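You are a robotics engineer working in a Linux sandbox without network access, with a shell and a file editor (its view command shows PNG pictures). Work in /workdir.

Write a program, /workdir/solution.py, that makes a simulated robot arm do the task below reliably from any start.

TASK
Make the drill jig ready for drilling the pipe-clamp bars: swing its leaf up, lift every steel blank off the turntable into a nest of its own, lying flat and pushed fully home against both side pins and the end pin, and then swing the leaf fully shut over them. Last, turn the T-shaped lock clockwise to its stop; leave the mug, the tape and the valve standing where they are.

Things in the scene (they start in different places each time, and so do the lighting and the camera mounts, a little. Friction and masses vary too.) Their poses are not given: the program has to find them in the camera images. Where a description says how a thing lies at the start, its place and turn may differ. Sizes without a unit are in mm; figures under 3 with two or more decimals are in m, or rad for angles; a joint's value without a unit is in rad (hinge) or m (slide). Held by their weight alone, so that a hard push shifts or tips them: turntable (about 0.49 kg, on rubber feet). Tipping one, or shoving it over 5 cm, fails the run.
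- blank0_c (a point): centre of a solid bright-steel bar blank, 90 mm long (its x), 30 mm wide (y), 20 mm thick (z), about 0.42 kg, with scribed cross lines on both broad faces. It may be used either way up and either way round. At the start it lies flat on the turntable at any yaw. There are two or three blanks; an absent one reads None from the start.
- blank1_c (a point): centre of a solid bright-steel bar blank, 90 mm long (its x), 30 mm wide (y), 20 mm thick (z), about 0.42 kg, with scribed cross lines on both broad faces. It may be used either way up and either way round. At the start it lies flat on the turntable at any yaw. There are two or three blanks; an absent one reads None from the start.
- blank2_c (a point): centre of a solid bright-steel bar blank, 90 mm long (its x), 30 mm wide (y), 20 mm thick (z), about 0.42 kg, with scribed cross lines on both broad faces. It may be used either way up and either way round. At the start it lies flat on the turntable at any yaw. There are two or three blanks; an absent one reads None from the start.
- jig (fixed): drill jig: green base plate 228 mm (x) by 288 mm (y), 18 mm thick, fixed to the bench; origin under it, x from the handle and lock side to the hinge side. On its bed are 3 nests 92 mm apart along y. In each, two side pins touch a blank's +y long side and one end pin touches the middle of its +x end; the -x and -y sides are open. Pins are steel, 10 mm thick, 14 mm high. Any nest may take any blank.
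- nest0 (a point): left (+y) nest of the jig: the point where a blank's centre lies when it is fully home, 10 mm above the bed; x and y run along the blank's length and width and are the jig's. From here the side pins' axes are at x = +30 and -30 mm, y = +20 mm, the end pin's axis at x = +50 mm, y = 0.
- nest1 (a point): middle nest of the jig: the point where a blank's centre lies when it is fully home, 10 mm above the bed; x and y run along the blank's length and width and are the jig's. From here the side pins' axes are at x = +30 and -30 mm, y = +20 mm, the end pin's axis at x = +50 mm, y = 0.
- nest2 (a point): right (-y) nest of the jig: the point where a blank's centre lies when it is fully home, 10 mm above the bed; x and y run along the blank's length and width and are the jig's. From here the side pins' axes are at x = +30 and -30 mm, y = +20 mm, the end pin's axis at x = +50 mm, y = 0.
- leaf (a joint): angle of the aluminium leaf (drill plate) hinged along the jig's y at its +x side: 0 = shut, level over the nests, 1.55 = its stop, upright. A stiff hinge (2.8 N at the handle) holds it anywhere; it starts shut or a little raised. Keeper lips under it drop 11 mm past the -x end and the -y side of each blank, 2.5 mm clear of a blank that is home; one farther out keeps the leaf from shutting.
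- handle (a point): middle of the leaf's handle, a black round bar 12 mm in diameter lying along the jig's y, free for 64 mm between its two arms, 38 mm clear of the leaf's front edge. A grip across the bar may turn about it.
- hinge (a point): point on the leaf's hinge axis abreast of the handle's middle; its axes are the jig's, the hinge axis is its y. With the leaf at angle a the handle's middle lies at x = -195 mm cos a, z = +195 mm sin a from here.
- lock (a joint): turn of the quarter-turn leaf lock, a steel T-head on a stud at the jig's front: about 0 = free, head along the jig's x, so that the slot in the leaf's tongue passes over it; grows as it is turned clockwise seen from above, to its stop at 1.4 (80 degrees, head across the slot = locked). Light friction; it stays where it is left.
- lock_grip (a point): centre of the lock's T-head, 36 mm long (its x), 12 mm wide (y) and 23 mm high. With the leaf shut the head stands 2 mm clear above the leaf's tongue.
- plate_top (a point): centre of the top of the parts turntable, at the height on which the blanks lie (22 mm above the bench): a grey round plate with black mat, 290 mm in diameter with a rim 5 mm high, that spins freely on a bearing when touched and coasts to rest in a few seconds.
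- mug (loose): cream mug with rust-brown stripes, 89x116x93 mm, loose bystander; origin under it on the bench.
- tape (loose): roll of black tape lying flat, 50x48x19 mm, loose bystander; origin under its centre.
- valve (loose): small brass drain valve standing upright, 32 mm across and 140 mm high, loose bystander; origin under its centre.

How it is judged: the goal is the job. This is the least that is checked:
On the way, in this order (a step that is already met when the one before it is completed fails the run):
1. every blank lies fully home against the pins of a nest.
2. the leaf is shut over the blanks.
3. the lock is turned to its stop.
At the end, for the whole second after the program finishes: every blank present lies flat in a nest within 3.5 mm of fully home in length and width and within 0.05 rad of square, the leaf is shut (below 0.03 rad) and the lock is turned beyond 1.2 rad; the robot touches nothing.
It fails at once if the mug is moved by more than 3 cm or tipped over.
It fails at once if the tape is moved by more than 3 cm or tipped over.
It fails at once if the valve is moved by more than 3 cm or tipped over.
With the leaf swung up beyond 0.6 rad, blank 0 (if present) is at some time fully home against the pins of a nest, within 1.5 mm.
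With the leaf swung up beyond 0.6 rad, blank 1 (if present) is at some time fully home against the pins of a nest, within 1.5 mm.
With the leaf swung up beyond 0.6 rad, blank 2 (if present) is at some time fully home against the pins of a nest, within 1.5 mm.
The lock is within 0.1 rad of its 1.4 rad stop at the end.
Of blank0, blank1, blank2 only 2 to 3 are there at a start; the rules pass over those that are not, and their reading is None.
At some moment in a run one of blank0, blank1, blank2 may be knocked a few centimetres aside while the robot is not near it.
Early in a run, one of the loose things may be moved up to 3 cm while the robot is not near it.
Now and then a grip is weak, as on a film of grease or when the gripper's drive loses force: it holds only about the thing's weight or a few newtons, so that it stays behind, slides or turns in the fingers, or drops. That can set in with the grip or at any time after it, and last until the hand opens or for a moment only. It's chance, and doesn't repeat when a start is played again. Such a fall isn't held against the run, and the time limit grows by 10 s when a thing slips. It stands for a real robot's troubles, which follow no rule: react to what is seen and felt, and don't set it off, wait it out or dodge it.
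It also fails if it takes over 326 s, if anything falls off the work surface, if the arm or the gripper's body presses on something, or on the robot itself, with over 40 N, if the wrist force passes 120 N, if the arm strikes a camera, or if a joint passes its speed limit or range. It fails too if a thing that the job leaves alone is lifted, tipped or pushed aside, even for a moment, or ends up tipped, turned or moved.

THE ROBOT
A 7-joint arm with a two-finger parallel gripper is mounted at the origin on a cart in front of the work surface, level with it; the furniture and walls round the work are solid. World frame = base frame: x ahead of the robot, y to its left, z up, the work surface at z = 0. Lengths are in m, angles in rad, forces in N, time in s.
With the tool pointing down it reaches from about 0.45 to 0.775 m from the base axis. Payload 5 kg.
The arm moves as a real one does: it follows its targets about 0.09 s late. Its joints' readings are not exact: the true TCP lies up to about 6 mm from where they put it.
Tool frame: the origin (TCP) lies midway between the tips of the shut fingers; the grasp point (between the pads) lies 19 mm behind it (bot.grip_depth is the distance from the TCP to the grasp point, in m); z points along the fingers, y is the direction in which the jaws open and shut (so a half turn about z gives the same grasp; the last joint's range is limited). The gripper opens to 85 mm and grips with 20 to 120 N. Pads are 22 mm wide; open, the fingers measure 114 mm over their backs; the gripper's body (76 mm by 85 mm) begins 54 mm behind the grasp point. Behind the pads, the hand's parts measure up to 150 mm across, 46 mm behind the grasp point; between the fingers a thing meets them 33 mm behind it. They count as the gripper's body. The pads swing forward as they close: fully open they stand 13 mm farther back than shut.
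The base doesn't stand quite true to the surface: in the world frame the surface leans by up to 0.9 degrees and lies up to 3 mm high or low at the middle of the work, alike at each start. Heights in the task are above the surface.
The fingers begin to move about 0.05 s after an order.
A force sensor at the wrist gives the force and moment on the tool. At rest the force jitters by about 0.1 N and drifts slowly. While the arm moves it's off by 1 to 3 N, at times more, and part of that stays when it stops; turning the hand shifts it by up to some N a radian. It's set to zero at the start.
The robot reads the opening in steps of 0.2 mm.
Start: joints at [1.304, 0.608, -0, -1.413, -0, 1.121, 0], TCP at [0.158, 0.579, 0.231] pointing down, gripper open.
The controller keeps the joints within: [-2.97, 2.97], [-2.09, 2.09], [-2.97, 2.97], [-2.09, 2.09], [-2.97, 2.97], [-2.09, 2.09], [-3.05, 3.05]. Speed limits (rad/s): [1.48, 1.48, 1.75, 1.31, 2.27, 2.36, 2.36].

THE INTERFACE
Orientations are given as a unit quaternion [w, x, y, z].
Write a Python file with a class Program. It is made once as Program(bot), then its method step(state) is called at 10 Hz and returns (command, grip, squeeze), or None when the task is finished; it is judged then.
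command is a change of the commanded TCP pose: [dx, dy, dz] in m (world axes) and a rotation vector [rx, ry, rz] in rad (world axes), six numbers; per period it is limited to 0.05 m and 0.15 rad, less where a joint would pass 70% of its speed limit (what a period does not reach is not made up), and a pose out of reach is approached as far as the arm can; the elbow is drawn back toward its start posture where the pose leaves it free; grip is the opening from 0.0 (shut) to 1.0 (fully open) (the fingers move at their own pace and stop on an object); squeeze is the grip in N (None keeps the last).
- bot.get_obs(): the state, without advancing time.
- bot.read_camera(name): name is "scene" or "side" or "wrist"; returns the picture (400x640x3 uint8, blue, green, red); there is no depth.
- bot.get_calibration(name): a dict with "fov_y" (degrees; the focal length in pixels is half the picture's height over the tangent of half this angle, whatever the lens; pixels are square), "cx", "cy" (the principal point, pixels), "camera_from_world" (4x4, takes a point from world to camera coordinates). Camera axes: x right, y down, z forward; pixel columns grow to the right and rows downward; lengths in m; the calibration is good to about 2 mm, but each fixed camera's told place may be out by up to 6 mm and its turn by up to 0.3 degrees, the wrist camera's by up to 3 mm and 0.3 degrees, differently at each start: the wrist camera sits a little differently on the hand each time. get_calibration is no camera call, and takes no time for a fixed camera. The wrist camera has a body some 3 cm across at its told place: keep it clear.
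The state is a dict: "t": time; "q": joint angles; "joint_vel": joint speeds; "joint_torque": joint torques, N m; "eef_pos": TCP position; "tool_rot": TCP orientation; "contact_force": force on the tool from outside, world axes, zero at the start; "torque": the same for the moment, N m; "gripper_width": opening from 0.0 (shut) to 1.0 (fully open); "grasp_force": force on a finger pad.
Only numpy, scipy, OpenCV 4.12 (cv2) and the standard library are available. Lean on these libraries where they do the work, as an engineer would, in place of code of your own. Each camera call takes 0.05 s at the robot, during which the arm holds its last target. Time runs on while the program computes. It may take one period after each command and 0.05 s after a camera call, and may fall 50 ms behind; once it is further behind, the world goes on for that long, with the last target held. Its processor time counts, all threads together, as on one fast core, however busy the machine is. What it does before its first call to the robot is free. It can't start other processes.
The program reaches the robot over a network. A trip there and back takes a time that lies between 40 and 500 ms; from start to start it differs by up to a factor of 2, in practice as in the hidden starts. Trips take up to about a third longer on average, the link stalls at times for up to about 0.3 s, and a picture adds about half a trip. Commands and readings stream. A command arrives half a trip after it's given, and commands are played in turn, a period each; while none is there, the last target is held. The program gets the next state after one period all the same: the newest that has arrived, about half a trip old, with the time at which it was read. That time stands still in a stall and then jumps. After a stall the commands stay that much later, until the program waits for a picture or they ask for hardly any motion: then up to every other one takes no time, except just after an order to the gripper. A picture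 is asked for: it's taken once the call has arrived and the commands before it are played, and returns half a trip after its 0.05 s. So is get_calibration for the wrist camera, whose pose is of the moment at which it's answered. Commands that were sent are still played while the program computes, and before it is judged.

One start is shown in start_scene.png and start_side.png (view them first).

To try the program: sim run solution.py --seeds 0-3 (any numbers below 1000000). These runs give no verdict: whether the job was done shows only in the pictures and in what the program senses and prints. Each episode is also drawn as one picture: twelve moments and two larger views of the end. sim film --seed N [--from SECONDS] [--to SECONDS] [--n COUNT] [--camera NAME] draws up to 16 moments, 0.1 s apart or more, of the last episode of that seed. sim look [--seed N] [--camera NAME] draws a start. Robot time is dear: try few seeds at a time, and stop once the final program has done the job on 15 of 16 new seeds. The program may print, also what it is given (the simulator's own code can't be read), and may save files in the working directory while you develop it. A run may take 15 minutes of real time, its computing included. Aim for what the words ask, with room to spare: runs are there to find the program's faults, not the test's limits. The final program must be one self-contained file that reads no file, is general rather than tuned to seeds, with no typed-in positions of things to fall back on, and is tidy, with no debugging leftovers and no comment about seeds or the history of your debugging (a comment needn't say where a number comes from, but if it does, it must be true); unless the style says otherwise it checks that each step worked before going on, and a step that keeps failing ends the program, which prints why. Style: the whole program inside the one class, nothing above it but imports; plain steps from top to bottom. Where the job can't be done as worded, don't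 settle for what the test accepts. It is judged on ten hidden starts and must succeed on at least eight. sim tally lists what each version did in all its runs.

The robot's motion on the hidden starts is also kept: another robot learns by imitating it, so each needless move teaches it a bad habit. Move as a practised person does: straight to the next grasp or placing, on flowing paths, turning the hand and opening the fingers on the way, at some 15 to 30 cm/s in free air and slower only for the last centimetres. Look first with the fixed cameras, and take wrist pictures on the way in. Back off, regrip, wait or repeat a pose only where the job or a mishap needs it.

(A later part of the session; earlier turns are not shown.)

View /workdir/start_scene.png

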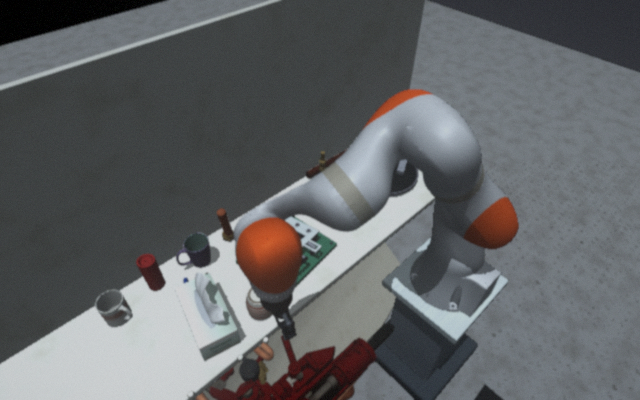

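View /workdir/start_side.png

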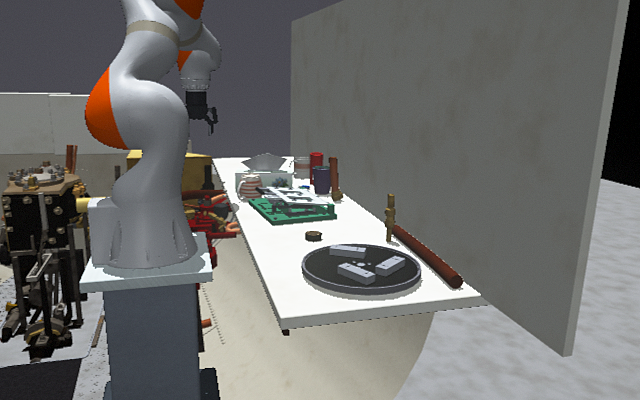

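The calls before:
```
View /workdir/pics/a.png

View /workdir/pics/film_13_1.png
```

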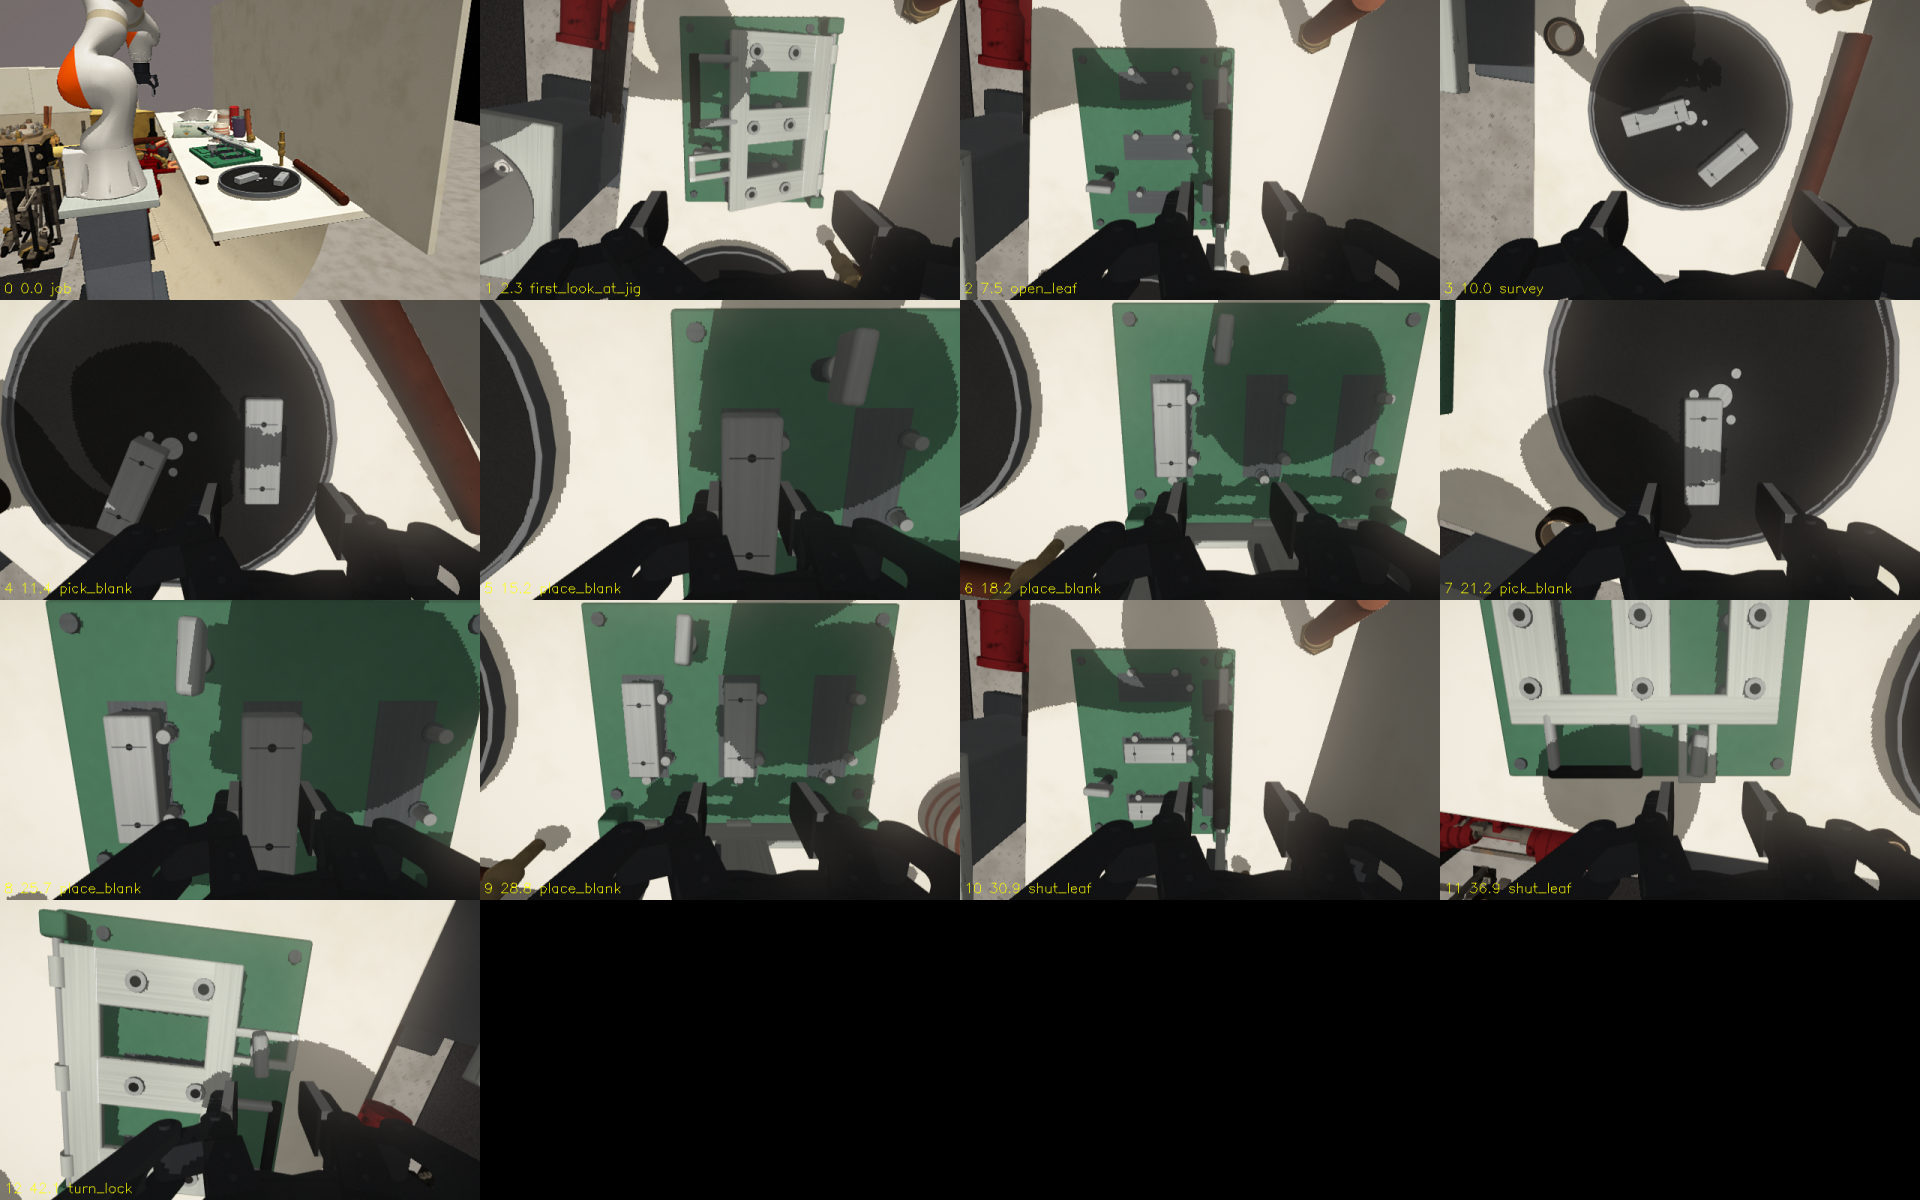

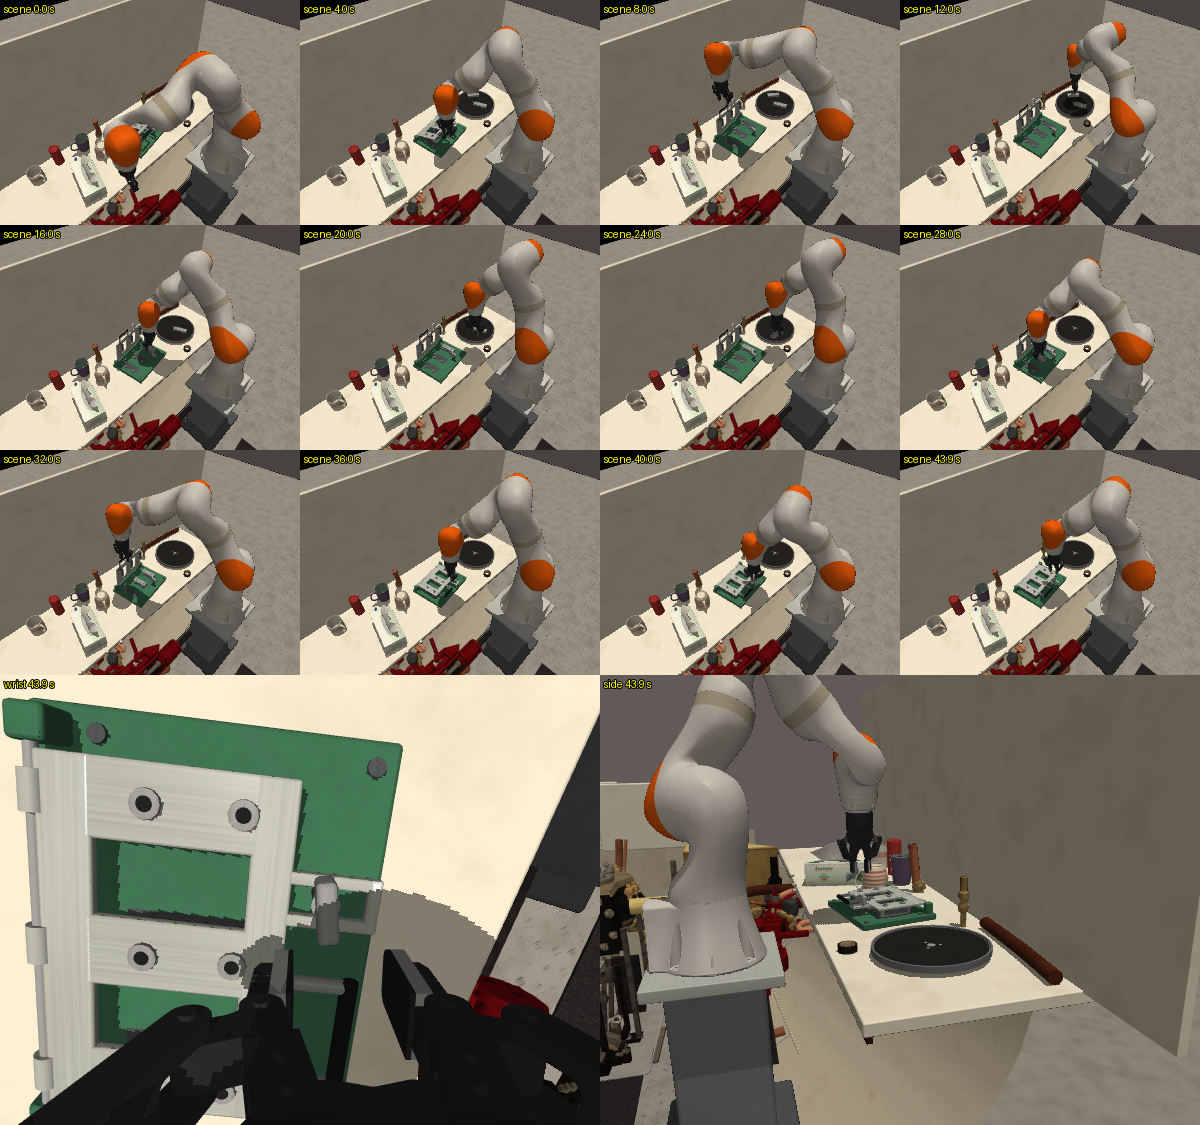

